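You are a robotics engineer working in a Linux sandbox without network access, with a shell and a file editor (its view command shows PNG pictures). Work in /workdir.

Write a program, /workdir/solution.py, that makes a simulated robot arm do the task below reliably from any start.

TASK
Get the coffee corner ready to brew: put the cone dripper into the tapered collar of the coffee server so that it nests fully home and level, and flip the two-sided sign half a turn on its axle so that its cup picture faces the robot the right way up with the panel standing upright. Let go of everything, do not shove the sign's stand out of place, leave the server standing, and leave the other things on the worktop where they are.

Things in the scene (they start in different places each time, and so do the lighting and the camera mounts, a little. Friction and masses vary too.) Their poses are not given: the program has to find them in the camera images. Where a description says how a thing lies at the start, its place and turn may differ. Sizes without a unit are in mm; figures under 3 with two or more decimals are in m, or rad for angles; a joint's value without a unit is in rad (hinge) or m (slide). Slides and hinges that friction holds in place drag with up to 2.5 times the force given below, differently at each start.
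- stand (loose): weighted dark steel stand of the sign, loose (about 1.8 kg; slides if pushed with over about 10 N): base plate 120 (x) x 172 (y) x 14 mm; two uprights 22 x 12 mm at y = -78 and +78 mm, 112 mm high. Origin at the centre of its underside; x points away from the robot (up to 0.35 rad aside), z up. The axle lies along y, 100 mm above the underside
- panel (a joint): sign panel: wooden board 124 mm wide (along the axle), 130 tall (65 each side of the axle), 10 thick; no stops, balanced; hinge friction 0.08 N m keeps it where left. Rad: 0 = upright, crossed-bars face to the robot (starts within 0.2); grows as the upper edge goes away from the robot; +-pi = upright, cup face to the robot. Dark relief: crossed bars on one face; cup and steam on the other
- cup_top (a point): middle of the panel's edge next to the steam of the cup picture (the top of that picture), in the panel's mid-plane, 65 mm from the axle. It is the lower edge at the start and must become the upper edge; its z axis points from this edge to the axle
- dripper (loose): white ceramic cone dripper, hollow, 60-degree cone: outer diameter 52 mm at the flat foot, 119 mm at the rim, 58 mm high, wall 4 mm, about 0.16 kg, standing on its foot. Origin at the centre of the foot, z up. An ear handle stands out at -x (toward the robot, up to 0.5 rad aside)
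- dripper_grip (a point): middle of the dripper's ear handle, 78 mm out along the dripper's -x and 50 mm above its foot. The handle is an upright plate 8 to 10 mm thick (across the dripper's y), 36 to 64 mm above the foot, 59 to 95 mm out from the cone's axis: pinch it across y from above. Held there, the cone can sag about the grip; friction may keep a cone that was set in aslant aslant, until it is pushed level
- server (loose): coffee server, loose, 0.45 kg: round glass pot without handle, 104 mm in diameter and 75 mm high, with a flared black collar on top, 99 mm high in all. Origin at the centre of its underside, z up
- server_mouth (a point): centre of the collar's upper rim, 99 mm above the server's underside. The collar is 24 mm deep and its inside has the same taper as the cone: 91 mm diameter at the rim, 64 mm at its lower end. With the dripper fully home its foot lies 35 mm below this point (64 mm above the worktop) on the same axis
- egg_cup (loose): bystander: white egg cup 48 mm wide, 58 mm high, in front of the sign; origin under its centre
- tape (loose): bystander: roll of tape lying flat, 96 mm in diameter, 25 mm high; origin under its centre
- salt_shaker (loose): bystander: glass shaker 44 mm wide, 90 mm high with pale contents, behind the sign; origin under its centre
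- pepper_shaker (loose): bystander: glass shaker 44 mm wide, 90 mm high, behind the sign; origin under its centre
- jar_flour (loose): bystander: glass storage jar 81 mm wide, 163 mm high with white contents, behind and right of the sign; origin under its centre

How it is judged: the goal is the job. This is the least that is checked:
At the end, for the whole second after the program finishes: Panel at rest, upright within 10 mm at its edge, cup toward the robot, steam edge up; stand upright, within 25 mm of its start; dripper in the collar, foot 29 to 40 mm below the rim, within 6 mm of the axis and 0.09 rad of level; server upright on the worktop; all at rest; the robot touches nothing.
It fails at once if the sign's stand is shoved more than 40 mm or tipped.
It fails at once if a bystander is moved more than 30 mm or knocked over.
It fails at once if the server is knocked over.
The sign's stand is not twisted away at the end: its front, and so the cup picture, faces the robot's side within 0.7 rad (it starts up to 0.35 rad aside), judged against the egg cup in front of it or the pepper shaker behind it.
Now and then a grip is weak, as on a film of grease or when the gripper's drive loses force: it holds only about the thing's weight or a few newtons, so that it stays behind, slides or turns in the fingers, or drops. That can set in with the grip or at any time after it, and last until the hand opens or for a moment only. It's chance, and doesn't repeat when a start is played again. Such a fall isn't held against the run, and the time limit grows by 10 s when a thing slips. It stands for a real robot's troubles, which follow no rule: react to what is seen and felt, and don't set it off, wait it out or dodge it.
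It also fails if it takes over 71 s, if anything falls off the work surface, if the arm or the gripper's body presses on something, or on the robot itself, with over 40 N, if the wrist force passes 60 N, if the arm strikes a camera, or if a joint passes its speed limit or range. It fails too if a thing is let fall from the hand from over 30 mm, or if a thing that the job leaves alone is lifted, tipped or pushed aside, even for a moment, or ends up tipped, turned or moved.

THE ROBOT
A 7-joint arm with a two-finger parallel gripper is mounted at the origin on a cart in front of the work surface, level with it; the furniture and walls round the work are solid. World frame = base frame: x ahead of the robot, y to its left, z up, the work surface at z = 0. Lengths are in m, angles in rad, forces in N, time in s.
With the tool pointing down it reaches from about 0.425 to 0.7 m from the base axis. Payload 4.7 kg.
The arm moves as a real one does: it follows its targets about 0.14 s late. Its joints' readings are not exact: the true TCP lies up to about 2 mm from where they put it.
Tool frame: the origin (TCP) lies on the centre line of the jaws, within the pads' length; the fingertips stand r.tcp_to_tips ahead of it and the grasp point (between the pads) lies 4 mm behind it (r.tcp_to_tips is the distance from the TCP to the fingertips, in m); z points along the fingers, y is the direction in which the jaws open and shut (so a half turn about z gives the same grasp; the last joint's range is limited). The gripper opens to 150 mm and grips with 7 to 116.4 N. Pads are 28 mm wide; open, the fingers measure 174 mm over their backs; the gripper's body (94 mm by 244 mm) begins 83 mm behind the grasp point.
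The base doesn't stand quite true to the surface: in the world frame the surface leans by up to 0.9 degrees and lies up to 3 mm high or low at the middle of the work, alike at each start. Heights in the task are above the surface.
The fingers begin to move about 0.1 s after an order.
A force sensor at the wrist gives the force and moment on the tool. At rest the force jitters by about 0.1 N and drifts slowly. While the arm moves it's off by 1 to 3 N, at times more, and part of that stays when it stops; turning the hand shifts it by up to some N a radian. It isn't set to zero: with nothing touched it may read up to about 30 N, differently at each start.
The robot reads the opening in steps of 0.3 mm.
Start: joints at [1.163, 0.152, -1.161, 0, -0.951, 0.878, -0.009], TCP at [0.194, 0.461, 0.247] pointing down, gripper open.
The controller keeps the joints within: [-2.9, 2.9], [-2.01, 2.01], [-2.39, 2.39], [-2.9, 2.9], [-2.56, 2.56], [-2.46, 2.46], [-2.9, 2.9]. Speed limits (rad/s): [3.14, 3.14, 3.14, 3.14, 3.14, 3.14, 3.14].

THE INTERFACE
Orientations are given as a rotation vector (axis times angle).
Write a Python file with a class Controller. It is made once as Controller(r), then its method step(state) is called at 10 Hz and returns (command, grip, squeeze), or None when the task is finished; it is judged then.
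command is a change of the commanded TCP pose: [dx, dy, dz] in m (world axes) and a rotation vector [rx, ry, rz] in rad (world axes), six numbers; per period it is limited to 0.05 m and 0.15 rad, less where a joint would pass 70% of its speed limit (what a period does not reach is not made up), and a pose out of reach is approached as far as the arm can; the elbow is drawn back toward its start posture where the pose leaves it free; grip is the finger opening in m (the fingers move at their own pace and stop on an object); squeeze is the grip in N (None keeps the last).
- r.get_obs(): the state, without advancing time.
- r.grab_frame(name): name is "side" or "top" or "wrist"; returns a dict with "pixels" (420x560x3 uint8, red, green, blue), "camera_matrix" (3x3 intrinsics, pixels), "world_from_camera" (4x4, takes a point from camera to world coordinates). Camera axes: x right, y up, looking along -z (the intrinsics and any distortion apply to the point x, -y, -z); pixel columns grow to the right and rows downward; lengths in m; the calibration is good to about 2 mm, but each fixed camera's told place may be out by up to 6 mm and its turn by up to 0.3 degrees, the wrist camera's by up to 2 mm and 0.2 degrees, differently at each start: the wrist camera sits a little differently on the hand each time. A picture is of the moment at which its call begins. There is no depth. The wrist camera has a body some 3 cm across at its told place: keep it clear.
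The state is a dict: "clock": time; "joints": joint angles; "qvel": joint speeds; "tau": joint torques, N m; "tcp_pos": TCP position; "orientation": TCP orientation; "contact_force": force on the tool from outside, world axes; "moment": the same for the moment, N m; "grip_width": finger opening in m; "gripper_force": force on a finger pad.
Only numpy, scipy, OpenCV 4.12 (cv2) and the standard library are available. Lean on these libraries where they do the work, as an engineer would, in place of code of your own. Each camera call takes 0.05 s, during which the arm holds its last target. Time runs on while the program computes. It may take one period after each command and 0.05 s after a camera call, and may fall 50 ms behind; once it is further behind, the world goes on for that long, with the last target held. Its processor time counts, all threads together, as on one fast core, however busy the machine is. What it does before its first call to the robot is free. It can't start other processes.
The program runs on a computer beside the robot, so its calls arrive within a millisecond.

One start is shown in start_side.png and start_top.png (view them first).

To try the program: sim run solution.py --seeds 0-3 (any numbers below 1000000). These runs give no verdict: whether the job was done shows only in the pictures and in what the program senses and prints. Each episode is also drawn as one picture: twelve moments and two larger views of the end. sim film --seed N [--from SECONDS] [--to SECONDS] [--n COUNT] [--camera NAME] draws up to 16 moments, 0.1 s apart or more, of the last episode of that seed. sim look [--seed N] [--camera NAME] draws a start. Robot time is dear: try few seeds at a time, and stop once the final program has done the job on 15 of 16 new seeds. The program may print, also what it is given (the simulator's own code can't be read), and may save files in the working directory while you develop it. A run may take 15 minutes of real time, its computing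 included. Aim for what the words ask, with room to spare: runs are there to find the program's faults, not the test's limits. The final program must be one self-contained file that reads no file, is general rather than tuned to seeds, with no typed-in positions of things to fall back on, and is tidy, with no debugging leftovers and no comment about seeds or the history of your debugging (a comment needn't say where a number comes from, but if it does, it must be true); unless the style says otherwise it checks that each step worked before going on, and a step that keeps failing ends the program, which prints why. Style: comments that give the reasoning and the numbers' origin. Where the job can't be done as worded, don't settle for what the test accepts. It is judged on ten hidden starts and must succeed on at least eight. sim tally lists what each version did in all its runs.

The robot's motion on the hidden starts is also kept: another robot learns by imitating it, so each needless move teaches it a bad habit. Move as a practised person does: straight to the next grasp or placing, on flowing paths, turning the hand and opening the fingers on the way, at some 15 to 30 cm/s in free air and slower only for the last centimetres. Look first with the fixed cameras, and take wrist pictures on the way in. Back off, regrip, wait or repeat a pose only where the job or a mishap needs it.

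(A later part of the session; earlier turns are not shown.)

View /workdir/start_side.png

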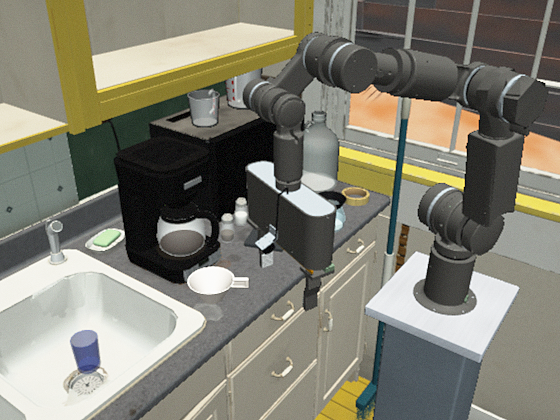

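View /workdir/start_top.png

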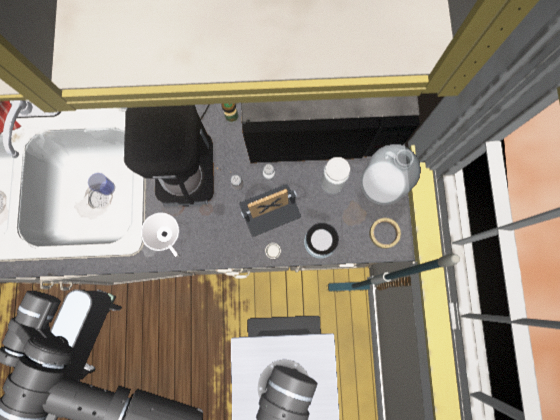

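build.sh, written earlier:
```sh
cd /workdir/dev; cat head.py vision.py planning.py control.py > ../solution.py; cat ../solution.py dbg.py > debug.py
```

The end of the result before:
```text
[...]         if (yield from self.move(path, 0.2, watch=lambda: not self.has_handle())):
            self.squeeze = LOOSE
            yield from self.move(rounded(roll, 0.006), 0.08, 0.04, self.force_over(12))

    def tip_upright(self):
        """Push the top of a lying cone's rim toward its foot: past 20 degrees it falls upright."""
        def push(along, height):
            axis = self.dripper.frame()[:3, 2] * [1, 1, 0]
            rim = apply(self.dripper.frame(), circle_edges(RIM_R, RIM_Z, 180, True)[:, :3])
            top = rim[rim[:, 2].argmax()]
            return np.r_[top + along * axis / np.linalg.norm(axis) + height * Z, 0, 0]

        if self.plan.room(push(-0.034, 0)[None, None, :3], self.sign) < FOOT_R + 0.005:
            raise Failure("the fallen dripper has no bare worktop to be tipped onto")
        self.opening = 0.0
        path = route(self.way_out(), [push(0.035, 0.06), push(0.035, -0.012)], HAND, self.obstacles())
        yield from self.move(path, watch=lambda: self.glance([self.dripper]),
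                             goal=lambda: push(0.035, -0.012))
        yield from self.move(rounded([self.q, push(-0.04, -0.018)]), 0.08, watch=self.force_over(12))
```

```bash
cd /workdir && sh dev/build.sh; wc -l solution.py; cat dev/control.py
```

```bash
cd /workdir && cat dev/head.py dev/vision.py; cat dev/ed.py
```

```bash
cd /workdir && cat dev/planning.py; sim tally | tail -30
```

```text
1132 solution.py
# -------------------------------------------------------------- controller

# The commanded start pose, from the robot's description (the first readings sag below it).
START = np.array([0.194, 0.461, 0.247, 1.172, 0.0])
PERIOD = 0.1
EMPTY_Z = TRAVEL_Z + 0.015  # TCP height at which the empty fingers travel, even when leaning
COLLISION = 25.0            # N: well above the sensor's wander, well below the 40 N allowed
# At the stroke's end the fingertips are under the axle and the panel's other half stands above
# them. This lean keeps the bracket off that half and the body above the server's height.
STROKE_LEAN = 0.55
STROKE_END = np.pi + 0.045  # measured: at the end the panel trails the plain geometry by this
UPRIGHT = 0.08              # rad, 5 mm at the panel's edge where 10 mm are allowed
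LEVEL = 0.05                # rad, where 0.09 are allowed
HANDLE_OPENING = 0.045      # 17 mm to spare on each side of the handle
# 2 mm further out than the handle's middle leaves 7 mm between the pads and the rim.
GRIP_POINT = np.array([-0.080, 0, 0.050])
FIRM = 90.0                 # N: the cone's weight, 80 mm from the pads, twists it in the grip
LOOSE = 7.0                 # N, the gripper's least: lets the handle pivot between the pads
HANGING = 1.2               # rad of sag at which the cone's centre of mass is under the grip


class Failure(Exception):
    """A step that cannot be done, or keeps failing."""


class Controller:
    def __init__(self, r):
        cv2.setNumThreads(1)
        self.r = r
        self.q = START                      # the commanded hand pose
        self.sent = hand_frame(START)       # the same, as the robot has it so far
        self.opening, self.squeeze = 0.0, 20.0
        self.held = None                    # the dripper's frame in the hand's while it is held
        self.top_error = np.zeros(3)        # what to add to places that the top camera gives
        self.aside = 0.0                    # how far left of its middle the panel is pushed
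        self.script = self.run()

    def step(self, state):
        self.state = state
        try:
            next(self.script)
        except StopIteration:
            return None
        except Failure as failure:
            print(f"Stopped: {failure}.")
            return None
        # The robot drops whatever exceeds its limits for one period, so stay inside them and
        # send the rest with the next command.
        shift = self.q[:3] - self.sent[:3, 3]
        turn = Rotation.from_matrix(hand_frame(self.q)[:3, :3] @ self.sent[:3, :3].T).as_rotvec()
        share = 1 / max(1, np.linalg.norm(shift) / 0.045, np.linalg.norm(turn) / 0.11)
        self.sent = pose(rot(share * turn) @ self.sent[:3, :3], self.sent[:3, 3] + share * shift)
        return share * np.r_[shift, turn], self.opening, self.squeeze

    def run(self):
        """The whole job. Each yield in it, or in what it calls, ends one control period."""
        wrist = self.r.grab_frame("wrist")
        self.intrinsics = wrist["camera_matrix"]
        self.mount = np.linalg.inv(self.hand()) @ wrist["world_from_camera"]
        self.plan = plan = Plan(View(self.r.grab_frame("top")))
        self.sign, self.dripper, self.server = plan.sign(), plan.dripper(), plan.server()
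        self.jar = plan.jar()
        for name in ("sign", "dripper", "server"):
            if getattr(self, name) is None:
                raise Failure(f"the top camera does not show the {name}")
        plan.erase(self.dripper)
        yield from self.flip_sign()
        yield from self.nest_dripper()
        depth = self.server.p[2] + SERVER_TOP - self.dripper.p[2]
        print(f"Done: the panel is {abs(self.sign.p[4] - np.pi):.3f} rad from upright, the dripper "
              f"{self.dripper.tilt():.3f} rad from level and {1000 * depth:.0f} mm deep.")

    # Sensing

    def hand(self):
        """The hand's frame as measured."""
        return pose(rot(self.state["orientation"]) @ TOOL_FROM_HAND, self.state["tcp_pos"])

    def wrist_view(self):
        return View(self.r.grab_frame("wrist"), on_wrist=True)

    def past_load(self, camera):
        """The camera without the part of its picture that a held dripper fills."""
        if self.held is not None:
            camera.hide(apply(self.hand() @ self.held, Dripper.CONE * [1.1, 1.1, 1]))
        return camera

    def worth_a_look(self, things):
        """Those things of which a wrist picture would now show clearly more than any before.

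        A picture holds the arm up for 0.05 s, so none is taken that tells nothing new.
        """
        camera = self.past_load(Camera(self.intrinsics, self.hand() @ self.mount, True))
        return [t for t in things if t.share_in(camera) > max(0.42, t.best_share + 0.15)]

    def glance(self, things, view=None):
        """Refine the things' poses from the wrist camera in passing."""
        for thing in self.worth_a_look(things):
            view = self.past_load(view or self.wrist_view())
            # Height is held tightly: blur changes a thing's apparent size, whereas the worktop
            # measures level to about 2 mm.
            sigma = [0.01, 0.01, 0.001, 0.05, 0.05, 0.05][:len(thing.p)]
            # The top camera can be out by 13 mm, an earlier wrist picture by very little.
            if thing.fit(view, sigma, 0.004 if thing.best_share > 0.55 else 0.018):
                thing.best_share = thing.share_in(view)

    def force_over(self, limit):
        """A test for whether the wrist force has changed by this much from what it is now."""
        before = self.state["contact_force"]
        return lambda: np.linalg.norm(self.state["contact_force"] - before) > limit

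    def obstacles(self, with_sign=True):
        """All that is taller than the travel height, and the server."""
        found = [*FITTINGS, (*self.jar[:2], 0, 0, 0, JAR_R, JAR_Z),
                 (*self.server.p[:2], 0, 0, 0, SERVER_R, SERVER_TOP)]
        if with_sign:
            x, y, _, yaw, turn = self.sign.p
            thickness = PANEL_HALF[0] + PANEL_HALF[2] * abs(np.sin(turn))
            found += [(x, y, yaw, thickness, PANEL_HALF[1], 0, AXLE_Z + PANEL_HALF[2]),
                      (x, y, yaw, 0.011, BASE_HALF[1], 0, 0.112)]       # the uprights
        return found

    # Moving

    def move(self, path, speed=TRAVEL_SPEED, arrival_speed=0.08, watch=None, goal=None,
             departure_speed=TRAVEL_SPEED):
        """Follow a path; return False if watch(), called each period, asked for a stop.

        goal() gives the end pose as now known; a change of it is eased in on the way.
        """
        pose_at, duration = timed(path, speed, arrival_speed, departure_speed)
        collided = self.force_over(COLLISION)
        time, clock, shift = 0.0, np.inf, np.zeros(5)
        while time < duration:
            if collided():
                raise Failure("the hand ran into something")
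            if watch and watch():
                return False
            # A picture lengthens its period by half; making that up keeps the pace even.
            last, clock = clock, self.r.get_obs()["clock"]
            tick = min(np.clip(clock - last, PERIOD, 1.5 * PERIOD), duration - time)
            if goal:
                shift += (goal() - path[-1] - shift) * tick / min(0.35, duration - time)
            time += tick + 1e-9
            self.q = pose_at(time) + shift
            yield
        return True

    def settle(self):
        """Let the arm, which runs 0.14 s late, arrive."""
        for _ in range(5):
            if np.linalg.norm(self.state["tcp_pos"] - self.q[:3]) < 0.002:
                return
            yield

    def way_out(self):
        """Poses that draw the empty fingers back along their own axis to the travel height."""
        return [self.q, withdrawn(self.q, EMPTY_Z, max(self.q[4], 0))]

    # The sign

    def stroke_pose(self, turn, other_half=False):
        """The hand pose at which the shut fingers, on the cup face, hold the panel at this turn."""
        outward = rot(-turn * Y) @ Z        # along the half that starts on top, from the axle
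        normal = rot(-turn * Y) @ X         # out of the cup face
        # Leaning a little more toward the end keeps the elbow folding one way. If it had to
        # reverse, its friction would leave the fingers some 7 mm short.
        lean = STROKE_LEAN + 0.06 * (max(turn, 2.2) - STROKE_END)
        fingers = rot(-lean * Y)
        # The fingers slide a little along the panel, toward the axle while that is downward and
        # away from it later. Their friction so presses the stand onto the worktop instead of
        # dragging it. The lever stays over 40 mm, where the stiffest hinge (0.2 N m) takes 5 N.
        radius = np.interp(turn, [-0.2, 1.5, 2.1, 2.8, 3.0, STROKE_END],
                           [0.051, 0.043, 0.056, 0.056, 0.058, 0.061])
        if turn < lean:     # the fingers' flank lies on the panel's edge
            tips = (PANEL_HALF[2] * outward + PANEL_HALF[0] * normal
                    + fingers @ [PAD_HALF, 0, radius - PANEL_HALF[2]])
        else:               # a corner of the tips lies on the face: the outer, then the inner
            slant = turn - lean
            radius = -0.040 if other_half else radius
            tips = radius * outward + (PANEL_HALF[0] + PAD_HALF * abs(np.cos(slant))) * normal
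        tcp = tips + self.r.tcp_to_tips * fingers[:, 2] + [0, self.aside, AXLE_Z]
        return np.r_[apply(Sign.frames(self.sign.p)[0], tcp), self.sign.p[3], lean]

    def stroke(self, start, end, count=60):
        return np.array([self.stroke_pose(turn) for turn in np.linspace(start, end, count)])

    def measure_turn(self, expected, spread=0.3):
        """Measure the panel's turn in a wrist picture; False if it is not near the expected."""
        guesses = [np.r_[self.sign.p[:4], expected + d] for d in np.arange(-spread, spread, 0.03)]
        return self.sign.fit(self.wrist_view(), [0.005, 0.005, 0.005, 0.05, 0.2], 0.006, guesses)

    def flip_sign(self):
        for _ in range(3):
            if (yield from self.reach_behind_panel()) and (yield from self.push_round()):
                return (yield from self.true_up())
            print("The panel did not come round with the fingers.")
            above = withdrawn(self.q, 0.21, STROKE_LEAN if self.q[2] < EMPTY_Z else 0)
            front = apply(Sign.frames(self.sign.p)[0], [-0.11, 0, 0.21])     # all in view
            yield from self.move(rounded([self.q, above, np.r_[front, self.q[3], 0]], 0.015))
            # Turned further than this, the panel would have been seen during the stroke.
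            if not self.measure_turn(1.05, 1.55):
                raise Failure("the wrist camera has lost the panel")
        raise Failure("the panel keeps failing to turn")

    def reach_behind_panel(self):
        """Bring the fingers behind the panel; return whether the wrist camera saw the sign."""
        # Push the panel off its middle if that is what keeps the wide hand clear.
        asides = np.linspace(-0.03, 0.03, 7)
        stroke, axle = self.stroke(-0.3, np.pi, 10), rot(self.sign.p[3] * Z) @ Y
        self.aside = asides[roomiest([moved(stroke, (a - self.aside) * axle) for a in asides],
                                     abs(asides), BODY, self.obstacles(with_sign=False))]

        def hook():
            return self.stroke_pose(self.sign.p[4] - 0.24)

        # The arm strays up to 8 mm from a quick path, and a fingertip that brushes the upper
        # edge drags it along. So come down steeply, 15 mm behind that edge.
        above = withdrawn(hook(), hook()[2] + 0.065, 0.2 if self.sign.p[4] < 1 else STROKE_LEAN)
        first_place = self.sign.p[:3]
        yield from self.move(route([self.q], [above, hook()], HAND, self.obstacles()), goal=hook,
                             watch=lambda: self.glance([self.sign, self.dripper, self.server]))
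        # The top camera's error, now known at the sign, is much the same all over the worktop.
        error = (self.sign.p[:3] - first_place) * [1, 1, 0]
        self.jar, self.top_error = self.jar + error, self.top_error + error
        for thing in (self.dripper, self.server):
            if not thing.best_share:
                thing.p[:3] += error
        return self.sign.best_share > 0

    def push_round(self):
        """The stroke; return whether the panel came round with it."""
        turns = np.linspace(2.0, np.pi, 40)
        stations = self.stroke(turns[0], turns[-1], len(turns))[:, :3]
        jammed, followed = self.force_over(14), False

        def check_panel():
            # Upright, both faces have the same outline. Seeing the panel aslant against the
            # fingers is what proves that it has come round.
            nonlocal followed
            turn = turns[np.linalg.norm(stations - self.state["tcp_pos"], axis=1).argmin()]
            followed = followed or (2.2 < turn < 2.8 and self.measure_turn(turn))
            return jammed()

        path = rounded(self.stroke(self.sign.p[4] - 0.24, STROKE_END), 0.004)
        yield from self.move(path, 0.13, 0.05, check_panel, lambda: self.stroke_pose(STROKE_END))
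        return followed

    def true_up(self):
        """Check that the panel stands upright, and nudge it if it does not."""
        end, place = STROKE_END, self.sign.p[:2]
        back = rot(self.sign.p[3] * Z) @ X * -0.03
        for _ in range(4):
            yield from self.settle()
            if not self.measure_turn(np.pi):
                yield
                continue
            short, slid = np.pi - self.sign.p[4], np.linalg.norm(self.sign.p[:2] - place)
            if abs(short) < UPRIGHT:
                return
            if slid > 0.012:
                raise Failure("the stand slides instead of the panel turning")
            # The lower half turns the panel on, the upper half turns it back.
            end += short
            push = self.stroke_pose(end) if short > 0 else self.stroke_pose(np.pi - 0.03, True)
            other_half = abs(push[2] - self.q[2]) > 0.04
            detour = [moved(self.q, back), moved(push, back)] if other_half else []
            yield from self.move(rounded([self.q, *detour, push], 0.008), arrival_speed=0.04)
            if short < 0:       # up here the bracket hides the panel until the hand draws back
                yield from self.settle()
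                yield from self.move(rounded([self.q, moved(self.q, 1.5 * back)]))
        raise Failure("the panel is not seen to stand upright")

    # The dripper

    def nest_dripper(self):
        """One round normally. After a mishap, carry on from however the dripper is found."""
        for _ in range(7):
            if self.dripper.tilt() > 2.0:
                raise Failure("the dripper has landed upside down")
            if self.dripper.tilt() > 0.8:
                yield from self.tip_upright()
            elif (yield from self.grasp()) and (yield from self.carry()):
                yield from self.seat()
            if self.held is None or not (yield from self.let_go()):
                yield from self.find_dripper()
            if self.is_home():
                clear = withdrawn(self.q, HOME_Z + 0.1)     # the tips 28 mm above the handle
                yield from self.move(rounded([self.q, clear]), arrival_speed=TRAVEL_SPEED)
                self.look_under_hand()
                if self.is_home():
                    return
            print("The dripper is not home yet.")
        raise Failure("the dripper keeps ending up elsewhere than level in the server")

    def is_home(self):
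        # The server is hidden by now and may have slid a little into line under the cone; level
        # and at this height, the cone can only be home.
        offset = self.dripper.p[:3] - self.server.p - HOME_Z * Z
        return (self.dripper.tilt() < LEVEL and abs(offset[2]) < 0.005
                and np.hypot(*offset[:2]) < 0.015)

    @staticmethod
    def grasp_pose(dripper, lean):
        frame = dripper.frame()
        q = np.r_[apply(frame, GRIP_POINT), np.arctan2(-frame[0, 1], frame[1, 1]), lean]
        return moved(q, -GRASP_Z * hand_frame(q)[:3, 2])

    def way_in(self, dripper):
        """Poses down to the handle, with the least lean that keeps the wide hand clear.

        The way is a little aslant, so that the fingers near the rim only at its slow end.
        """
        leans = np.arange(-0.6, 0.71, 0.1)
        grasps = [self.grasp_pose(dripper, lean) for lean in leans]
        ways = [np.linspace(withdrawn(q, max(EMPTY_Z, q[2] + 0.05), max(0.2 + q[4] / 2, 0)), q, 3)
                for q in grasps]
        way = ways[roomiest(ways, 0.1 * abs(leans), BODY, self.obstacles())]
        if clearance(way, BODY, self.obstacles()).min() < -0.01:     # more than a camera error
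            raise Failure("there is no room for the hand at the dripper's handle")
        return way

    def grasp(self):
        """Pinch the handle; return whether it is between the pads."""
        way = self.way_in(self.dripper)
        self.dripper.best_share, blocked = 0.0, None

        def approach():
            nonlocal blocked
            if self.q[2] > AXLE_Z:          # off the panel
                self.opening = HANDLE_OPENING
            if not blocked and np.linalg.norm(self.state["tcp_pos"] - way[-1, :3]) < 0.08:
                # From here on, feel for anything in the way, and take one more picture: a part
                # of the rim, close and sharp, is better than all of it from afar.
                self.dripper.best_share, blocked = 0.0, self.force_over(12)
            self.glance([self.dripper])
            return blocked and blocked()

        if np.linalg.norm((self.q - way[-1])[[0, 1, 3]] * METRIC[[0, 1, 3]]) < 0.03:
            path = rounded([self.q, way[-1]])       # a second try, from where the hand let go
        else:
            path = route(self.way_out(), way, HAND, self.obstacles())
        if not (yield from self.move(path, watch=approach,
                                     goal=lambda: self.grasp_pose(self.dripper, way[-1, 4]))):
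            self.q = np.r_[self.state["tcp_pos"], self.q[3:]]
            return False
        self.opening, self.squeeze = 0.0, FIRM
        for _ in range(7):
            yield
            if self.has_handle() and self.state["gripper_force"] > FIRM / 2:
                break
        if self.has_handle():
            self.held = np.linalg.inv(self.hand()) @ self.dripper.frame()
        # The arm has had time to arrive. If it has not, the robot has dropped some motion.
        if np.linalg.norm(self.state["tcp_pos"] - self.q[:3]) > 0.005:
            self.sent, self.q = self.hand(), np.r_[self.state["tcp_pos"], self.q[3:]]
        return self.has_handle()

    def has_handle(self):
        return 0.006 < self.state["grip_width"] < 0.013     # it is 8 to 10 mm thick

    def sag(self):
        """The held dripper's pitch in the hand, which is also the lean that levels it."""
        return np.arctan2(self.held[0, 2], self.held[2, 2])

    def track_load(self, view):
        """Measure how the dripper sits in the hand; False if it has swung out of sight."""
        for sags in ([0.0], np.arange(-0.2, 0.5, 0.025)):
            pivots = [pose(rot(sag * Y), GRASP_Z * (Z - rot(sag * Y) @ Z)) for sag in sags]
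            guesses = [Dripper.parameters(self.hand() @ pivot @ self.held) for pivot in pivots]
            self.dripper.fit(view, [0.005, 0.005, 0.005, 0.001, 0.1, 0.03], 0.004, guesses)
            if self.dripper.support > 0.7:
                self.held = np.linalg.inv(self.hand()) @ self.dripper.frame()
                return True
        return False

    def seat_pose(self, yaw):
        """The hand pose that holds the dripper level on the server's axis, 2 mm short of home."""
        q = np.r_[0, 0, 0, yaw, self.sag()]
        foot = self.server.p + (HOME_Z + 0.002) * Z
        return moved(q, foot - apply(hand_frame(q), self.held[:3, 3]))

    def carry(self):
        """Take the dripper into the collar; if it slips, set it down and return False."""
        self.track_load(self.wrist_view())
        start, first_sag, in_collar = self.q, self.sag(), self.dripper.p[2] > HOME_Z / 2
        # The handle may point anywhere at the end. A hand that travels sideways, and a little
        # backward, sees the server beside the dripper on the way in, so it turns toward that.
        travel = self.server.p - self.dripper.p[:3]
        sideways = (start[3] if in_collar else
                    np.clip(np.arctan(-travel[0] / travel[1]) - 0.2 * np.sign(travel[1]), -0.6, 0.6))
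        yaws = sideways + np.arange(-0.9, 0.91, 0.1)
        ways = [[withdrawn(q, q[2] + TRAVEL_Z + 0.01 - HOME_Z, 0.1), q]
                for q in map(self.seat_pose, yaws)]
        effort = 0.1 * abs(yaws - start[3]) + 0.5 * (yaws - sideways) ** 2
        way = ways[roomiest(ways, effort, BODY, self.obstacles())]
        if in_collar:       # aslant: lifting it just free lets it go in level
            path = rounded([start, moved(way[-1], 0.025 * Z), way[-1]], 0.005)
        else:
            spheres = with_load(apply(self.held, Dripper.CONE))
            lifts = [np.linspace(start, withdrawn(start, start[2] + TRAVEL_Z, slant), 4)
                     for slant in (0, 0.2)]
            lift = lifts[roomiest(lifts, [0, 0.01], spheres, self.obstacles())]
            path = route(lift, way, spheres, self.obstacles())
        # Seen in one picture with the dripper, the server is free of the camera's own errors.
        self.server.best_share /= 2
        seat, last_look = way[-1], self.state["clock"]

        def lifting():
            return np.linalg.norm(self.state["tcp_pos"] - start[:3]) < 0.05

        def slipped():
            nonlocal seat, last_look
            if not self.has_handle():
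                return True
            if np.linalg.norm(self.state["tcp_pos"] - seat[:3]) < 0.035:
                return False        # the foot is in the collar, which levels a sagging cone
            weak = self.state["gripper_force"] < 0.7 * FIRM
            if weak and lifting():
                return True
            due = weak or self.state["clock"] - last_look > (0.2 if lifting() else 0.3)
            if due or self.worth_a_look([self.server]):
                view, last_look = self.wrist_view(), self.state["clock"]
                # Leaning the hand makes up for a little sag. A cone that sags at once has
                # stayed behind on the worktop.
                if not self.track_load(view) or self.sag() - first_sag > (0.06 if lifting() else 0.3):
                    return True
                self.glance([self.server], view)
                seat = self.seat_pose(seat[3])
            return False

        if (yield from self.move(path, departure_speed=0.08, arrival_speed=0.04, watch=slipped,
                                 goal=lambda: seat)):
            return True
        print("The dripper slipped.")
        if lifting():
            # Going all the way back would press on a handle that has slid down in the fingers;
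            # from 12 mm up the cone merely settles on its foot.
            low = moved(start, 0.012 * Z)
            if self.has_handle() and self.q[2] > low[2]:
                landed = self.force_over(10)
                yield from self.move(rounded([self.q, low]), 0.08,
                                     watch=lambda: landed() or not self.has_handle())
        elif self.has_handle():
            yield from self.set_down_hanging()
        return False

    def seat(self):
        """Creep down until the collar bears the cone's 1.6 N and a little more."""
        free = self.state["contact_force"][2]
        for _ in range(10):
            # At 8 mm/s the arm's lag adds only a few newtons after the touch.
            self.q = moved(self.q, -0.0008 * Z)
            yield
            if self.state["contact_force"][2] - free > 3.0:
                # Sinking any further would push the handle down as the fingers open.
                self.q = moved(self.q, (self.state["tcp_pos"][2] - self.q[2]).clip(0, 0.002) * Z)
                return

    def let_go(self):
        """Open the fingers; return whether the dripper is then seen with its handle between them."""
        self.opening, self.held = HANDLE_OPENING, None
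        for _ in range(6):
            yield
            if self.state["grip_width"] > 0.02:
                break
        level, pads = rot(self.q[3] * Z), apply(self.hand(), GRASP_Z * Z)
        foot = pads - level @ GRIP_POINT
        in_collar = np.hypot(*(foot - self.server.p)[:2]) < SERVER_R
        foot[2] = self.server.p[2] + HOME_Z * in_collar
        for _ in range(5):      # a cone that was not set down level rocks for a moment
            self.dripper.p = Dripper.parameters(pose(level, foot))
            seen = self.look_under_hand()
            if not seen or self.dripper.tilt() < LEVEL:
                break
            yield
        # The bracket hides the handle, so that is only known if the cone has hardly moved.
        shift = (apply(self.dripper.frame(), GRIP_POINT) - pads) @ level
        return (seen and (in_collar or self.dripper.tilt() < 2 * LEVEL)
                and (abs(shift) < [0.022, 0.008, 0.045]).all())

    def look_under_hand(self):
        """Measure the dripper near where it is expected; False if it is not there."""
        view, frame = self.wrist_view(), self.dripper.frame()
        # A cone that sits aslant in the collar has turned about a point near its rim's centre.
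        for angles in ([0.0], np.linspace(-0.4, 0.4, 7)):
            slants = [rot([a, b, 0]) for a in angles for b in angles]
            guesses = [Dripper.parameters(frame @ pose(s, RIM_Z * (Z - s @ Z))) for s in slants]
            self.dripper.fit(view, [0.01, 0.01, 0.01, 0.05, 0.2, 0.2], 0.02, guesses)
            if self.dripper.support > 0.85:
                return True
        return False

    def find_dripper(self):
        """Find a dripper that has left the hand, with the top camera."""
        # Drawn in over its cart, the arm is out of the top camera's way.
        aside = np.array([0.27, np.clip(self.q[1], -0.1, 0.1), 0.22, 0, 0])
        yield from self.move(route([self.q, withdrawn(self.q, 0.2)], [aside], HAND, self.obstacles()))
        yield from self.settle()
        self.dripper = Plan(View(self.r.grab_frame("top"))).fallen_dripper(self.plan, self.server)
        if self.dripper is None:
            raise Failure("the dripper has fallen and is not to be seen on the worktop")
        self.dripper.p[:3] += self.top_error

    # After a slip

    def set_down_hanging(self):
        """Stand a dripper that dangles from its handle on the nearest roomy patch of worktop.

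        The handle follows the arc that rolls the cone up about the far edge of its foot. A cone
        that has sagged less meets the worktop later on the same arc, so the sag need not be known.
        """
        def arc(place):
            frame = pose(rot(place[3] * Z), place[:3])
            grips = [FOOT_R * X + rot(sag * Y) @ (GRIP_POINT - FOOT_R * X) - GRASP_Z * Z
                     for sag in np.linspace(HANGING, 0, 9)]
            return [np.r_[grip, place[3], 0] for grip in apply(frame, grips)]

        places = np.array([(*point, yaw) for point in self.plan.grid[::10, ::10].reshape(-1, 3)
                           for yaw in np.linspace(-1.2, 1.2, 9)])
        ahead = np.outer(np.cos(places[:, 3]), X) + np.outer(np.sin(places[:, 3]), Y)
        # Room is needed for the cone standing, for it coming down half sagged, and for the fingers.
        offsets, needs = np.array([0, 0.1, -0.07]), np.array([0.07, 0.06, 0.02])
        room = self.plan.room(places[:, None, :3] + offsets[:, None] * ahead[:, None], self.sign)
        missing = (needs - room).clip(0).sum(1)
        effort = 20 * missing + 0.3 * np.linalg.norm((places - self.q[:4]) * METRIC[:4], axis=1)
        best = effort.argsort()[:40]
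        load = np.vstack([(Dripper.CONE - GRIP_POINT) @ rot(sag * Y).T
                          for sag in (HANGING / 3, HANGING)])
        arcs = [arc(place) for place in places[best]]
        # Once on the arc, the cone stays put instead of moving along with the hand.
        effort = effort[best] + 20 * (MARGIN - clearance(np.array(arcs)[:, 0], with_load(load),
                                                         self.obstacles())).clip(0)
        roll = arcs[roomiest(arcs, effort, BODY, self.obstacles())]
        height = TRAVEL_Z - load[:, 2].min()
        path = route([self.q, withdrawn(self.q, height)], [withdrawn(roll[0], height), roll[0]],
                     with_load(load), self.obstacles())
        if (yield from self.move(path, 0.2, watch=lambda: not self.has_handle())):
            self.squeeze = LOOSE
            yield from self.move(rounded(roll, 0.006), 0.08, 0.04, self.force_over(12))

    def tip_upright(self):
        """Push the top of a lying cone's rim toward its foot: past 20 degrees it falls upright."""
        def push(along, height):
            axis = self.dripper.frame()[:3, 2] * [1, 1, 0]
            rim = apply(self.dripper.frame(), circle_edges(RIM_R, RIM_Z, 180, True)[:, :3])
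            top = rim[rim[:, 2].argmax()]
            return np.r_[top + along * axis / np.linalg.norm(axis) + height * Z, 0, 0]

        if self.plan.room(push(-0.034, 0)[None, None, :3], self.sign) < FOOT_R + 0.005:
            raise Failure("the fallen dripper has no bare worktop to be tipped onto")
        self.opening = 0.0
        path = route(self.way_out(), [push(0.035, 0.06), push(0.035, -0.012)], HAND, self.obstacles())
        yield from self.move(path, watch=lambda: self.glance([self.dripper]),
                             goal=lambda: push(0.035, -0.012))
        yield from self.move(rounded([self.q, push(-0.04, -0.018)]), 0.08, watch=self.force_over(12))
```

```text
"""Coffee corner: flip the sign, then nest the dripper in the server.

The top camera finds the things, and wrist pictures taken on the way in refine them. The shut
fingers turn the sign in one half-circle stroke: behind the upper edge, forward and down, and
under the axle. The dripper is pinched by its handle, watched in the hand while it is carried,
and lowered until the wrist feels the collar. The sign comes first because the wide hand ends
its stroke low: it passes over the bare server, but would not over the dripper on top of it.
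"""
from functools import partial

import cv2
import numpy as np
from scipy.interpolate import make_interp_spline
from scipy.ndimage import gaussian_filter1d
from scipy.optimize import least_squares
from scipy.spatial.transform import Rotation

X, Y, Z = np.eye(3)

# Sizes from the task description, in m.
AXLE_Z = 0.100
PANEL_HALF = np.array([0.005, 0.062, 0.065])
BASE_HALF = np.array([0.060, 0.086, 0.007])
FOOT_R = 0.026
HANDLE_CENTRE, HANDLE_HALF = np.array([-0.077, 0, 0.050]), np.array([0.018, 0.0045, 0.014])
SERVER_R, SERVER_TOP = 0.052, 0.099
HOME_Z = 0.064                          # the seated dripper's foot above the server's underside
JAR_R, JAR_Z = 0.0405, 0.163
# Circles as they show in the pictures (radius, height), triangulated from wrist views.
RIM_R, RIM_Z = 0.0586, 0.0565           # outside of the dripper's rim
HOLE_R, HOLE_Z = 0.0094, 0.0045         # dark outlet in the dripper's floor
COLLAR_R, COLLAR_Z = 0.0487, 0.097      # outside of the collar's rim
THROAT_R, THROAT_Z = 0.0325, 0.075      # inside of the collar's lower end


# ---------------------------------------------------------------- geometry

def rot(vector):
    return cv2.Rodrigues(np.asarray(vector, float))[0]


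def pose(rotation, position):
    matrix = np.eye(4)
    matrix[:3, :3], matrix[:3, 3] = rotation, position
    return matrix


def apply(frame, points):
    return np.asarray(points) @ frame[:3, :3].T + frame[:3, 3]


# ------------------------------------------------------------------ vision
# A thing is located by fitting its known outline to the edges in a picture. An outline is a
# table with one row for each edge point: position (3), tangent (3), body, channel, signed.
# Tangents run anticlockwise round the brighter side, seen from the camera; an edge that is
# not "signed" may be brighter on either side.

GREY, WOOD = 0, 1


def edge_rows(points, tangents, body=0, channel=GREY, signed=True):
    tags = np.tile([body, channel, signed], (len(points), 1))
    return np.hstack([points, np.broadcast_to(tangents, points.shape), tags])


def circle_edges(radius, height, count, bright_inside):
    angle = np.linspace(0, 2 * np.pi, count, endpoint=False)
    radial = np.outer(np.cos(angle), X) + np.outer(np.sin(angle), Y)
    return edge_rows(radius * radial + height * Z, np.cross(Z if bright_inside else -Z, radial))


def box_edges(centre, half, eye, spacing, **tags):
    """A box's silhouette: the edges between a face that the eye sees and one that it does not."""
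    faces = [(n, n @ (eye - centre) > abs(n) @ half) for n in (X, -X, Y, -Y, Z, -Z)]
    rows = []
    for front in (n for n, seen in faces if seen):
        for back in (n for n, seen in faces if not seen and n @ front == 0):
            along = np.cross(front, back)
            length = abs(along) @ half
            steps = np.linspace(-length, length, int(2 * length / spacing) + 3)[1:-1]
            rows.append(edge_rows(centre + (front + back) * half + np.outer(steps, along),
                                  along, **tags))
    return np.vstack(rows)


def hull_edges(points, eye, spacing):
    """The silhouette of the convex hull of the points."""
    rays = (points - eye) @ Rotation.align_vectors([eye], [Z])[0].as_matrix()
    order = cv2.convexHull(np.float32(rays[:, :2] / -rays[:, 2:]), returnPoints=False).ravel()
    loop = points[np.r_[order, order[0]]]
    along = np.r_[0, np.cumsum(np.linalg.norm(np.diff(loop, axis=0), axis=1))]
    curve, steps = make_interp_spline(along, loop, k=1), np.arange(0, along[-1], spacing)
    return edge_rows(curve(steps), curve(steps, 1))


def sample(image, pixels, method=cv2.INTER_LINEAR):
    return cv2.remap(image, pixels.astype(np.float32), None, method,
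                     borderMode=cv2.BORDER_REPLICATE)


class Camera:
    """Where a camera stands and which part of its picture is of use."""

    def __init__(self, intrinsics, frame, on_wrist):
        self.eye, self.focal = frame[:3, 3], intrinsics[0, 0]
        self.matrix = intrinsics @ np.diag([1.0, -1, -1]) @ np.linalg.inv(frame)[:3]
        self.clear = np.zeros((420, 560), np.uint8)
        self.clear[4:-4, 4:-4] = 1
        if on_wrist:
            # The hand's body, its bracket and the fingers, as wrist pictures show them, with
            # a margin for the camera's varying seat.
            self.clear[272:] = self.clear[155:, 196:342] = self.clear[215:, 160:385] = 0

    def project(self, points):
        image = points @ self.matrix[:, :3].T + self.matrix[:, 3]
        return image[..., :2] / np.maximum(image[..., 2:], 1e-3)

    def hide(self, points):
        """Leave out the part of the picture that the hull of these points covers."""
        cv2.fillConvexPoly(self.clear, cv2.convexHull(self.project(points).astype(np.int32)), 0)

    def sees(self, pixels):
        return sample(self.clear, pixels[None], cv2.INTER_NEAREST)[0] > 0


class View(Camera):
    """A camera with its picture."""

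    def __init__(self, frame, on_wrist=False):
        super().__init__(frame["camera_matrix"], frame["world_from_camera"], on_wrist)
        rgb = frame["pixels"].astype(np.float32)
        # Red minus blue sets the wooden panel off from everything grey, in light or shade.
        self.channels = cv2.cvtColor(rgb, cv2.COLOR_RGB2GRAY), rgb[..., 0] - rgb[..., 2]

    def read(self, pixels, channel):
        """Values at pixels[row, column], each row from its own channel."""
        return np.where(channel[:, None] == GREY, *(sample(c, pixels) for c in self.channels))

    def find_edges(self, pixels, normal, edges, span):
        """Offset along its normal, slope and width of the strongest edge near each point.

        A moving camera smears edges by up to 10 pixels, so several widths are tried. Weighted
        by its root, the width that matches an edge's own responds the most.
        """
        widths, offsets = np.array([0.6, 1.4, 2.6]), np.arange(-span - 6, span + 6.01, 0.25)
        profile = self.read(pixels[:, None] + offsets[:, None] * normal[:, None], edges[:, 7])
        near = abs(offsets) <= span
        slope = np.array([-4 * gaussian_filter1d(profile, 4 * w, order=1, mode="nearest")[:, near]
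                          for w in widths])
        slope = np.where(edges[:, 8:] > 0, slope, abs(slope))
        width = (slope.max(2) * np.sqrt(widths)[:, None]).argmax(0)
        slope = slope[width, np.arange(len(width))]
        return offsets[near][slope.argmax(1)], slope.max(1), widths[width]


def edge_loss(z, priors):
    """Cauchy loss, which discounts stray edges, but plain squares for the priors at the end."""
    rho = np.array([np.log1p(z), 1 / (1 + z), -1 / (1 + z) ** 2])
    rho[:, -priors:] = z[-priors:], np.ones(priors), np.zeros(priors)
    return rho


class Thing:
    """A thing with pose parameters p, of which the first three are its position.

    Each kind gives frames(p), the frames of its rigid bodies, and edges(eyes), its outline
    for a camera that stands at these places in those frames.
    """

    MIN_SLOPE = 3.0     # grey levels per pixel: weaker edges drown in the worktop's speckle
    MIN_SHARE = 0.35    # with less of an outline in view, its size and place get confused

    def __init__(self, p):
        self.p = np.array(p, float)
        self.support = 0.0      # share of the edge points in view that the last fit found
        self.best_share = 0.0   # share of the outline in the best wrist picture so far

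    def place(self, p, edges, shift=0.0):
        frames = np.array(self.frames(p))[edges[:, 6].astype(int)]
        local = edges[:, :3] + shift * edges[:, 3:6]
        return np.einsum("nij,nj->ni", frames[:, :3, :3], local) + frames[:, :3, 3]

    def outline(self, camera, p):
        """The edge points in view, their pixels, their normals toward the dark, their share."""
        edges = self.edges([apply(np.linalg.inv(f), camera.eye) for f in self.frames(p)])
        pixels = camera.project(self.place(p, edges))
        tangent = camera.project(self.place(p, edges, 1e-4)) - pixels
        normal = tangent[:, ::-1] * [-1, 1] / (np.hypot(*tangent.T)[:, None] + 1e-12)
        seen = camera.sees(pixels)
        return edges[seen], pixels[seen], normal[seen], seen.mean()

    def share_in(self, camera):
        return self.outline(camera, self.p)[3]

    def search(self, view, p, reach):
        """Slide the outline over a level grid of 2 mm; return the best (score, p)."""
        edges, _, normal, share = self.outline(view, p)
        if share < self.MIN_SHARE:
            return -1.0, p
        steps = np.arange(-reach, reach + 1e-6, 0.002)
        shifts = (steps[:, None, None] * X + steps[:, None] * Y).reshape(-1, 3)
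        pixels = view.project(self.place(p, edges)[:, None] + shifts)
        step = 1.5 * normal[:, None]
        contrast = view.read(pixels - step, edges[:, 7]) - view.read(pixels + step, edges[:, 7])
        # Saturating makes many faint edges count for more than a few strong ones.
        score = np.tanh(np.where(edges[:, 8:] > 0, contrast, abs(contrast)) / 25).mean(0)
        return score.max(), np.r_[p[:3] + shifts[score.argmax()], p[3:]]

    def fit(self, view, sigma, reach=0.0, guesses=None):
        """Refine p from one picture; keep it and return True only if the outline is there.

        sigma says how far each parameter may be from its guess, reach how far to search.
        """
        guesses = [self.p] if guesses is None else guesses
        prior = p = max((self.search(view, g, reach) for g in guesses), key=lambda s: s[0])[1]
        self.support = 0.0
        # Pixels searched on either side of each edge point: more where the thing looms large.
        close = view.focal / np.linalg.norm(p[:3] - view.eye) > 1000
        for span in (12, 6, 3, 2) if close else (6, 3, 2):
            edges, pixels, normal, share = self.outline(view, p)
            if share < self.MIN_SHARE:
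                return False
            offset, slope, width = view.find_edges(pixels, normal, edges, span)
            target, found = (pixels * normal).sum(1) + offset, slope > self.MIN_SLOPE
            # Neighbouring points err alike: together they count as four independent ones.
            stiffness = np.sqrt(len(edges) / 4) / np.array(sigma)

            def misfit(q):
                miss = (view.project(self.place(q, edges)) * normal).sum(1) - target
                return np.r_[miss[found], (q - prior) * stiffness]

            result = least_squares(misfit, p, loss=partial(edge_loss, priors=len(p)),
                                   f_scale=span / 3, x_scale=sigma, max_nfev=6)
            p = result.x
        # An edge agrees within about a pixel, within its blur, or close by within a millimetre.
        millimetre = 0.001 * view.focal / np.linalg.norm(self.place(p, edges) - view.eye, axis=1)
        tolerance = np.maximum(width, millimetre).clip(1.2)[found]
        self.support = (abs(result.fun[:-len(p)]) < tolerance).sum() / len(edges)
        if self.support > 0.55:
            self.p = p
        return self.support > 0.55


class Sign(Thing):
    """p = x, y, z, yaw, and how far the panel's first upper edge has turned toward the robot."""

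    @staticmethod
    def frames(p):
        stand = pose(rot(p[3] * Z), p[:3])
        return [stand, stand @ pose(rot(-p[4] * Y), AXLE_Z * Z)]

    @staticmethod
    def edges(eyes):
        # The base plate can be as grey as the worktop, so the panel gets most of the points.
        # Rounded edges make both look 1 mm smaller all round than they are.
        return np.vstack([
            box_edges(BASE_HALF[2] * Z, BASE_HALF - 0.001, eyes[0], 0.018, signed=False),
            box_edges(np.zeros(3), PANEL_HALF - 0.001, eyes[1], 0.005, body=1, channel=WOOD)])


class Cone(Thing):
    """The dripper less its handle. p = x, y, z, yaw, pitch (positive when it sags), roll."""

    CONE = np.vstack([circle_edges(RIM_R, RIM_Z, 32, True),
                      circle_edges(FOOT_R, 0, 16, True)])[:, :3]

    @staticmethod
    def frames(p):
        return [pose(rot(p[3] * Z) @ rot(p[4] * Y) @ rot(p[5] * X), p[:3])]

    @staticmethod
    def parameters(frame):
        return np.r_[frame[:3, 3], Rotation.from_matrix(frame[:3, :3]).as_euler("ZYX")]

    def frame(self):
        return self.frames(self.p)[0]

    def tilt(self):
        return np.arccos(np.clip(self.frame()[2, 2], -1, 1))

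    @classmethod
    def edges(cls, eyes):
        # The rim gives the position, the outlet 52 mm below it the tilt.
        eye = eyes[0]
        off_axis = np.arctan2(np.hypot(*eye[:2]), eye[2])
        mouth_seen = eye[2] > RIM_Z
        rows = [circle_edges(RIM_R, RIM_Z, 72, True)] if mouth_seen else []
        if off_axis > 0.9:      # the outer wall, which in shade can be darker than the worktop
            hull = hull_edges(cls.CONE, eye, 0.005)
            hull[:, 8] = hull[:, 2] > RIM_Z - 0.001
            rows.append(hull[hull[:, 8] == 0] if mouth_seen else hull)
        if off_axis < 0.7:      # from further aside the rim covers the outlet
            rows.append(circle_edges(HOLE_R, HOLE_Z, 24, False))
        return np.vstack(rows)


class Dripper(Cone):
    """The cone with its handle, which gives the yaw."""

    @classmethod
    def edges(cls, eyes):
        handle = box_edges(HANDLE_CENTRE, HANDLE_HALF, eyes[0], 0.003)
        return np.vstack([super().edges(eyes), handle[handle[:, 0] < -0.066]])


class Server(Thing):
    """p = x, y, z."""

    @staticmethod
    def frames(p):
        return [pose(np.eye(3), p)]

    @staticmethod
    def edges(eyes):
        # Only the black collar has firm edges. Seen aslant, the near side of its rim hides
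        # its throat, and the throat stands out beyond that rim: use each where it is free.
        rows = np.vstack([circle_edges(COLLAR_R, COLLAR_Z, 72, False),
                          circle_edges(THROAT_R, THROAT_Z, 36, True)])
        radial = rows[:, :3] * [1, 1, 0] / np.hypot(*rows[:, :2].T)[:, None]
        inward = np.sin(np.pi / 6) * Z - np.cos(np.pi / 6) * radial
        return rows[((eyes[0] - rows[:, :3]) * inward).sum(1) > 0]


class Plan:
    """The top picture redrawn as level maps of all that the arm can reach, 2 mm to a cell."""

    CELL = 0.002

    def __init__(self, view):
        self.view = view
        self.grid = (np.arange(0.28, 0.76, self.CELL)[:, None, None] * X
                     + np.arange(-0.48, 0.52, self.CELL)[:, None] * Y)

    def at(self, height, channel=GREY):
        return sample(self.view.channels[channel], self.view.project(self.grid + height * Z))

    def discs(self, radius, height):
        """For each cell, how much of a circle round it is an edge: +1 bright inside, -1 dark."""
        image = self.at(height)
        slopes = [cv2.Sobel(image, cv2.CV_32F, *order) / 8 for order in ((0, 1), (1, 0))]
        size = np.hypot(*slopes) + Thing.MIN_SLOPE
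        cells = int(radius / self.CELL) + 3
        offsets = np.mgrid[-cells:cells + 1, -cells:cells + 1]
        distance = np.hypot(*offsets) + 1e-9
        ring = np.exp(-(distance - radius / self.CELL) ** 2)
        return -sum(cv2.filter2D(slope / size, -1, offset / distance * ring / ring.sum())
                    for slope, offset in zip(slopes, offsets))

    def best(self, score):
        return self.grid.reshape(-1, 3)[score.argmax()]

    def jar(self):
        """The jar's lid is the only disc of its size that is white all over."""
        lid = cv2.getStructuringElement(cv2.MORPH_ELLIPSE, (33, 33))
        return self.best(self.discs(JAR_R - 0.003, JAR_Z) * cv2.erode(self.at(JAR_Z), lid))

    def server(self):
        score = np.minimum(-self.discs(COLLAR_R, COLLAR_Z), self.discs(THROAT_R, THROAT_Z))
        server = Server(self.best(score))
        return server if server.fit(self.view, [0.01, 0.01, 0.001]) else None

    def dripper(self):
        place = self.best(np.minimum(self.discs(RIM_R, RIM_Z), -self.discs(HOLE_R, HOLE_Z)))
        return self.with_handle(pose(np.eye(3), place), 1.4)    # it starts on the robot's side

    def with_handle(self, cone, spread):
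        """The dripper whose cone has this frame, turned by up to spread about its axis."""
        guesses = [Dripper.parameters(cone @ pose(rot(spin * Z), 0))
                   for spin in np.arange(-spread, spread, 0.05)]
        dripper = Dripper(guesses[0])
        sigma = [0.01, 0.01, 0.001, 0.2, 0.01, 0.01]
        return dripper if dripper.fit(self.view, sigma, guesses=guesses) else None

    def erase(self, dripper):
        """Paint the dripper over with the worktop's colour, the commonest in the maps."""
        points = np.vstack([1.15 * Dripper.CONE, [(-0.105, y, 0.05) for y in (-0.015, 0.015)]])
        hull = cv2.convexHull(self.view.project(apply(dripper.frame(), points)).astype(np.int32))
        for channel, image in enumerate(self.view.channels):
            cv2.fillConvexPoly(image, hull, float(np.median(self.at(0, channel))))

    def bare(self):
        """The cells of bare worktop: the largest patch of its grey, stains included."""
        grey, wood = (cv2.medianBlur(self.at(0, channel), 5) for channel in (GREY, WOOD))
        alike = np.uint8((abs(grey / np.median(grey) - 1) < 0.3) & (wood < 35))
        _, patches = cv2.connectedComponents(
            cv2.morphologyEx(alike, cv2.MORPH_OPEN, np.ones((7, 7), np.uint8)))
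        return patches == 1 + np.bincount(patches.ravel())[1:].argmax()

    def room(self, points, sign):
        """How far these points are from anything but bare worktop."""
        local = apply(np.linalg.inv(sign.frames(sign.p)[0]), self.grid)
        off_plate = (abs(local) > BASE_HALF)[..., :2].any(2)    # the plate can pass for worktop
        distance = cv2.distanceTransform(np.uint8(self.bare() & off_plate), cv2.DIST_L2, 5)
        return self.CELL * sample(distance, (points - self.grid[0, 0])[..., 1::-1] / self.CELL)

    def fallen_dripper(self, before, server):
        """Look for the dripper in the server, and where worktop that was bare has changed."""
        ways = [[pose(np.eye(3), server.p + HOME_Z * Z)]]
        changed = (abs(self.at(0) - before.at(0)) > 15) & (self.at(0, WOOD) < 35) & before.bare()
        density = cv2.GaussianBlur(np.float32(changed), (0, 0), 0.035 / self.CELL)
        if density.max() > 0.25:
            # The map is drawn for the worktop, whereas the cone's middle is some 50 mm up.
            centre = self.best(density)
            centre = centre + 0.05 / self.view.eye[2] * (self.view.eye - centre) * [1, 1, 0]
            # Upright, upturned, or on its side with the axis 60 degrees from upright.
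            lying = pose(rot(np.pi / 3 * Y), [-0.035, 0, FOOT_R * np.sin(np.pi / 3)])
            ways += [[pose(np.eye(3), centre)], [pose(rot(np.pi * Y), centre + 0.060 * Z)],
                     [pose(rot(yaw * Z), centre) @ lying for yaw in np.arange(0, 2 * np.pi, 0.15)]]
        found = []
        for frames in ways:
            guesses = [Cone.parameters(frame) for frame in frames]
            cone = Cone(guesses[0])
            cone.fit(self.view, [0.01, 0.01, 0.001, 0.2, 0.1, 0.1], 0.024, guesses)
            if cone.support > 0.62:     # on its side, a shaded third of the outline may not show
                found.append((cone.search(self.view, cone.p, 0)[0], cone.frame()))
        return self.with_handle(max(found, key=lambda f: f[0])[1], np.pi) if found else None

    def sign(self):
        """Start from the panel's upper edge, a lit wooden bar with grey worktop behind it."""
        wood = self.at(AXLE_Z + PANEL_HALF[2], WOOD)
        rows, columns = np.mgrid[-45:46, -45:46] * self.CELL
        found = []
        for yaw in np.arange(-0.42, 0.43, 0.06):
            across = rows * np.cos(yaw) + columns * np.sin(yaw)
            along = abs(columns * np.cos(yaw) - rows * np.sin(yaw))
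            bar = (abs(across) < 0.005) & (along < 0.062)
            behind = (abs(across - 0.015) < 0.005) & (along < 0.062)
            ends = (abs(across) < 0.005) & (abs(along - 0.076) < 0.008)
            score = np.minimum(*(cv2.filter2D(wood, -1, bar / bar.sum() - grey / grey.sum())
                                 for grey in (behind, ends)))
            found.append((score.max(), yaw, self.best(score)))
        _, yaw, edge = max(found, key=lambda f: f[0])
        guesses = [np.r_[edge + rot(yaw * Z) @ X * PANEL_HALF[2] * np.sin(turn), yaw, turn]
                   for turn in np.linspace(-0.2, 0.2, 9)]
        sign = Sign(guesses[0])
        return sign if sign.fit(self.view, [0.01, 0.01, 0.001, 0.1, 0.1], 0.004, guesses) else None

def edit(fn,*pairs):
    s=open(fn).read()
    for a,b in zip(pairs[::2],pairs[1::2]):
        if isinstance(a,tuple):
            i=s.index(a[0]);j=s.index(a[1],i) if a[1] else len(s);s=s[:i]+b+s[j:]
        else:
            assert a in s,a;s=s.replace(a,b)
    open(fn,'w').write(s)
```

```text

# ---------------------------------------------------------------- planning
# A hand pose is q = x, y, z of the TCP, yaw, lean. The hand's own frame has z up the fingers
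# and x toward its camera, so it is the world's frame when the hand points down with the camera
# away from the robot. A positive lean tips the top of the hand back toward the robot.

TOOL_FROM_HAND = np.diag([-1.0, 1, -1])
PAD_HALF = 0.014            # half the fingers' width
GRASP_Z = 0.004             # the grasp point lies this far behind the TCP
WRIST_Z = 0.358             # and the wrist's last hinge this far (fitted to joint readings)
TRAVEL_Z = 0.125            # lowest point under way: clears the shakers (90 mm) and the server
MARGIN = 0.022              # room to keep: the top camera's error (up to 13 mm) and then some
TRAVEL_SPEED, ACCELERATION = 0.27, 0.55
# Lengths that make turns comparable with shifts: at travel speed the hand turns 0.8 rad/s.
METRIC = np.array([1, 1, 1, 0.33, 0.33])

# Keep-out zones of the kitchen's fixed fittings, triangulated from the fixed cameras. Like all
# obstacles they are upright rounded prisms: x, y, yaw, half sizes of the core, rounding, top.
FITTINGS = [
    (0.720, 0.295, 0, 0.105, 0.065, 0.030, 0.315),      # coffee machine
    (0.590, 0.265, 0, 0.020, 0.005, 0.022, 0.165),      # handle of its carafe
    (0.900, -0.170, 0, 0.190, 0.255, 0.000, 0.290),     # microwave
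    (0.620, -0.350, 0, 0.000, 0.000, 0.075, 0.280),     # demijohn
    (0.332, -0.400, 0, 0.000, 0.005, 0.014, 0.380),     # broom
]


def hand_spheres():
    """Spheres (x, y, z, radius) that cover the hand.

    Of its 94 mm thickness the body takes 63; the rest is a bracket on the camera's side.
    """
    lower_edge = [(x, y, 0.087, 0) for x in (-0.031, 0, 0.031)
                  for y in np.linspace(-0.122, 0.122, 11)]
    body = [(0, y, z, 0.034) for y in np.linspace(-0.09, 0.09, 5) for z in (0.12, 0.17, 0.22)]
    fingers = [(0, y, z, PAD_HALF) for y in (-0.02, 0.02) for z in (0.006, 0.035, 0.065)]
    bracket_and_camera = [(0.048, 0, 0.105, 0.018), (0.075, 0, 0.196, 0.022)]
    wrist = [(0, 0, 0.29, 0.04), (0, 0, WRIST_Z, 0.07)]
    return np.array(lower_edge + body + bracket_and_camera + wrist), np.array(fingers)


BODY, FINGERS = hand_spheres()
HAND = np.vstack([BODY, FINGERS])


def with_load(points):
    return np.vstack([HAND, np.pad(points[::2], ((0, 0), (0, 1)))])


def hand_frame(q):
    return pose(rot(q[3] * Z) @ rot(-q[4] * Y), q[:3])


def moved(q, shift):
    return q + np.r_[shift, 0, 0]


def withdrawn(q, height, slant=0.0):
    """The pose at this height straight above q, or drawn back from it by this angle."""
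    rise = max(height - q[2], 0)
    return moved(q, rot(q[3] * Z) @ [-rise * np.tan(slant), 0, rise])


def clearance(poses, spheres, obstacles):
    """For each hand pose, the least distance from the spheres to the obstacles."""
    turns = Rotation.from_euler("ZY", poses[:, 3:] * [1, -1]).as_matrix()
    px, py, pz = (turns @ spheres[:, :3].T + poses[:, :3, None]).astype(np.float32).swapaxes(0, 1)
    least = np.inf
    for x, y, yaw, half_x, half_y, rounding, top in np.float32(obstacles):
        dx = abs((px - x) * np.cos(yaw) + (py - y) * np.sin(yaw)) - half_x
        dy = abs((py - y) * np.cos(yaw) - (px - x) * np.sin(yaw)) - half_y
        beside = (np.sqrt(dx.clip(0) ** 2 + dy.clip(0) ** 2) + np.maximum(dx, dy).clip(None, 0)
                  - rounding)
        least = np.minimum(least, np.maximum(beside, pz - top))
    return (least - spheres[:, 3]).min(1)


def roomiest(options, effort, spheres, obstacles):
    """Index of the option (a list of hand poses) with the least effort that keeps the margin.

    Where none keeps it, the heavy weight on missing room picks the one that comes nearest.
    """
    options = np.array(options)
    room = clearance(options.reshape(-1, 5), spheres, obstacles).reshape(len(options), -1)
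    missing = (MARGIN - room).clip(0)
    return np.argmin(np.array(effort) + 20 * (missing.max(1) + missing.mean(1)))


def distances(path):
    return np.r_[0, np.cumsum(np.linalg.norm(np.diff(path, axis=0) * METRIC, axis=1) + 1e-9)]


def rounded(corners, blend=0.025):
    """A path through the corners, in steps of about 2 mm, with the corners rounded off."""
    along = distances(corners)
    count = int(along[-1] / 0.002) + 3
    path = make_interp_spline(along, corners, k=1)(np.linspace(0, along[-1], count))
    # Mirroring the path through its ends keeps the smoothing from moving them.
    pad = int(4 * blend / 0.002) + 2
    path = np.pad(path, ((pad, pad), (0, 0)), "reflect", reflect_type="odd")
    return gaussian_filter1d(path, blend / 0.002, axis=0)[pad:-pad]


def route(lead_out, lead_in, spheres, obstacles):
    """Join two lists of poses by the shortest arc, bowed up or toward the robot, that is clear."""
    share = np.linspace(0, 1, 19)[1:-1, None]
    line = lead_out[-1] + share * (lead_in[0] - lead_out[-1])
    # Leaning back brings the wrist in toward the base and points the camera past the goal, so
    # the hand takes up such a lean late and gives it up early.
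    first, last = lead_out[-1][4], lead_in[0][4]
    line[:, 4:] = min(first, last) + abs(last - first) * (share if last > first else 1 - share) ** 3
    bow = 1 - abs(2 * share - 1) ** 3
    bows = [(back, up) for back in (0, 0.025, 0.05) for up in (0, 0.02, 0.04, 0.06, 0.08, 0.11)]
    arcs = [line + bow * [-back, 0, up, 0, 0] for back, up in bows]
    # Bowing toward the robot counts extra: it takes a load nearer the worktop's edge.
    lengths = [distances([lead_out[-1], *arc, lead_in[0]])[-1] + 2 * back
               for arc, (back, _) in zip(arcs, bows)]
    return rounded([*lead_out, *arcs[roomiest(arcs, lengths, spheres, obstacles)], *lead_in])


def timed(path, speed, arrival_speed, departure_speed):
    """Time a path from rest to rest; return its pose as a function of time, and its duration."""
    along = distances(path)
    heading = np.gradient(path * METRIC, along, axis=0)
    bend = np.linalg.norm(np.gradient(heading, along, axis=0), axis=1)
    limit = np.minimum(speed ** 2, ACCELERATION / (bend + 1e-6))
    # The last joint turns up to twice as fast as the wrist swings about the base, and the robot
    # drops motion beyond 2.2 rad/s: a swing of 0.65 rad/s leaves room for the periods of 0.15 s.
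    wrist = path[:, 0] + 1j * path[:, 1] - WRIST_Z * np.sin(path[:, 4]) * np.exp(1j * path[:, 3])
    limit = np.minimum(limit, (0.65 / (abs(np.gradient(np.angle(wrist), along)) + 1e-6)) ** 2)
    limit[along > along[-1] - 0.012] = min(speed, arrival_speed) ** 2
    limit[along < 0.02] = limit[along < 0.02].clip(None, departure_speed ** 2)
    limit[[0, -1]] = 0
    # v^2 may change by at most 2 a s on the way to or from any of these limits.
    pace = np.sqrt((limit + 2 * ACCELERATION * abs(along[:, None] - along)).min(1))
    times = np.r_[0, np.cumsum(2 * np.diff(along) / (pace[1:] + pace[:-1]))]
    return make_interp_spline(times, path, k=1), times[-1]


versions 1-8: 23 runs
version 9, dev/tampered.py: 3 runs, on seeds 107-109; peak wrist force 0 N, highest fall 0 mm, largest shift of a thing to be left alone 0 mm
version 10, dev/tampered.py: 3 runs, on seeds 107-109; peak wrist force 12 N, highest fall 0 mm, largest shift of a thing to be left alone 8 mm
version 11, dev/tampered.py: 3 runs, on seeds 107-109; peak wrist force 12 N, highest fall 1083 mm, largest shift of a thing to be left alone 10 mm
version 12, dev/tampered.py: 2 runs, on seeds 106-107; peak wrist force 50 N, highest fall 5 mm, largest shift of a thing to be left alone 0 mm
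version 13, dev/side.py: 2 runs, on seeds 1,38; peak wrist force 8 N, highest fall 24 mm, largest shift of a thing to be left alone 1 mm
version 14, dev/grease.py: 1 runs, on seeds 110; peak wrist force 7 N, highest fall 0 mm, largest shift of a thing to be left alone 0 mm
version 15, dev/side.py: 2 runs, on seeds 3,38; peak wrist force 5 N, highest fall 3 mm, largest shift of a thing to be left alone 0 mm
version 16, dev/grease.py: 1 runs, on seeds 110; peak wrist force 16 N, highest fall 0 mm, largest shift of a thing to be left alone 0 mm
version 17, dev/side.py: 2 runs, on seeds 1,3; peak wrist force 8 N, highest fall 868 mm, largest shift of a thing to be left alone 1 mm
version 18, dev/grease.py: 1 runs, on seeds 110; peak wrist force 9 N, highest fall 0 mm, largest shift of a thing to be left alone 0 mm
version 19, dev/odd.py: 2 runs, on seeds 111-112; peak wrist force 7 N, highest fall 0 mm, largest shift of a thing to be left alone 0 mm
version 20, dev/odd.py: 2 runs, on seeds 111-112; peak wrist force 11 N, highest fall 0 mm, largest shift of a thing to be left alone 2 mm
The program as it stands hasn't run.
```

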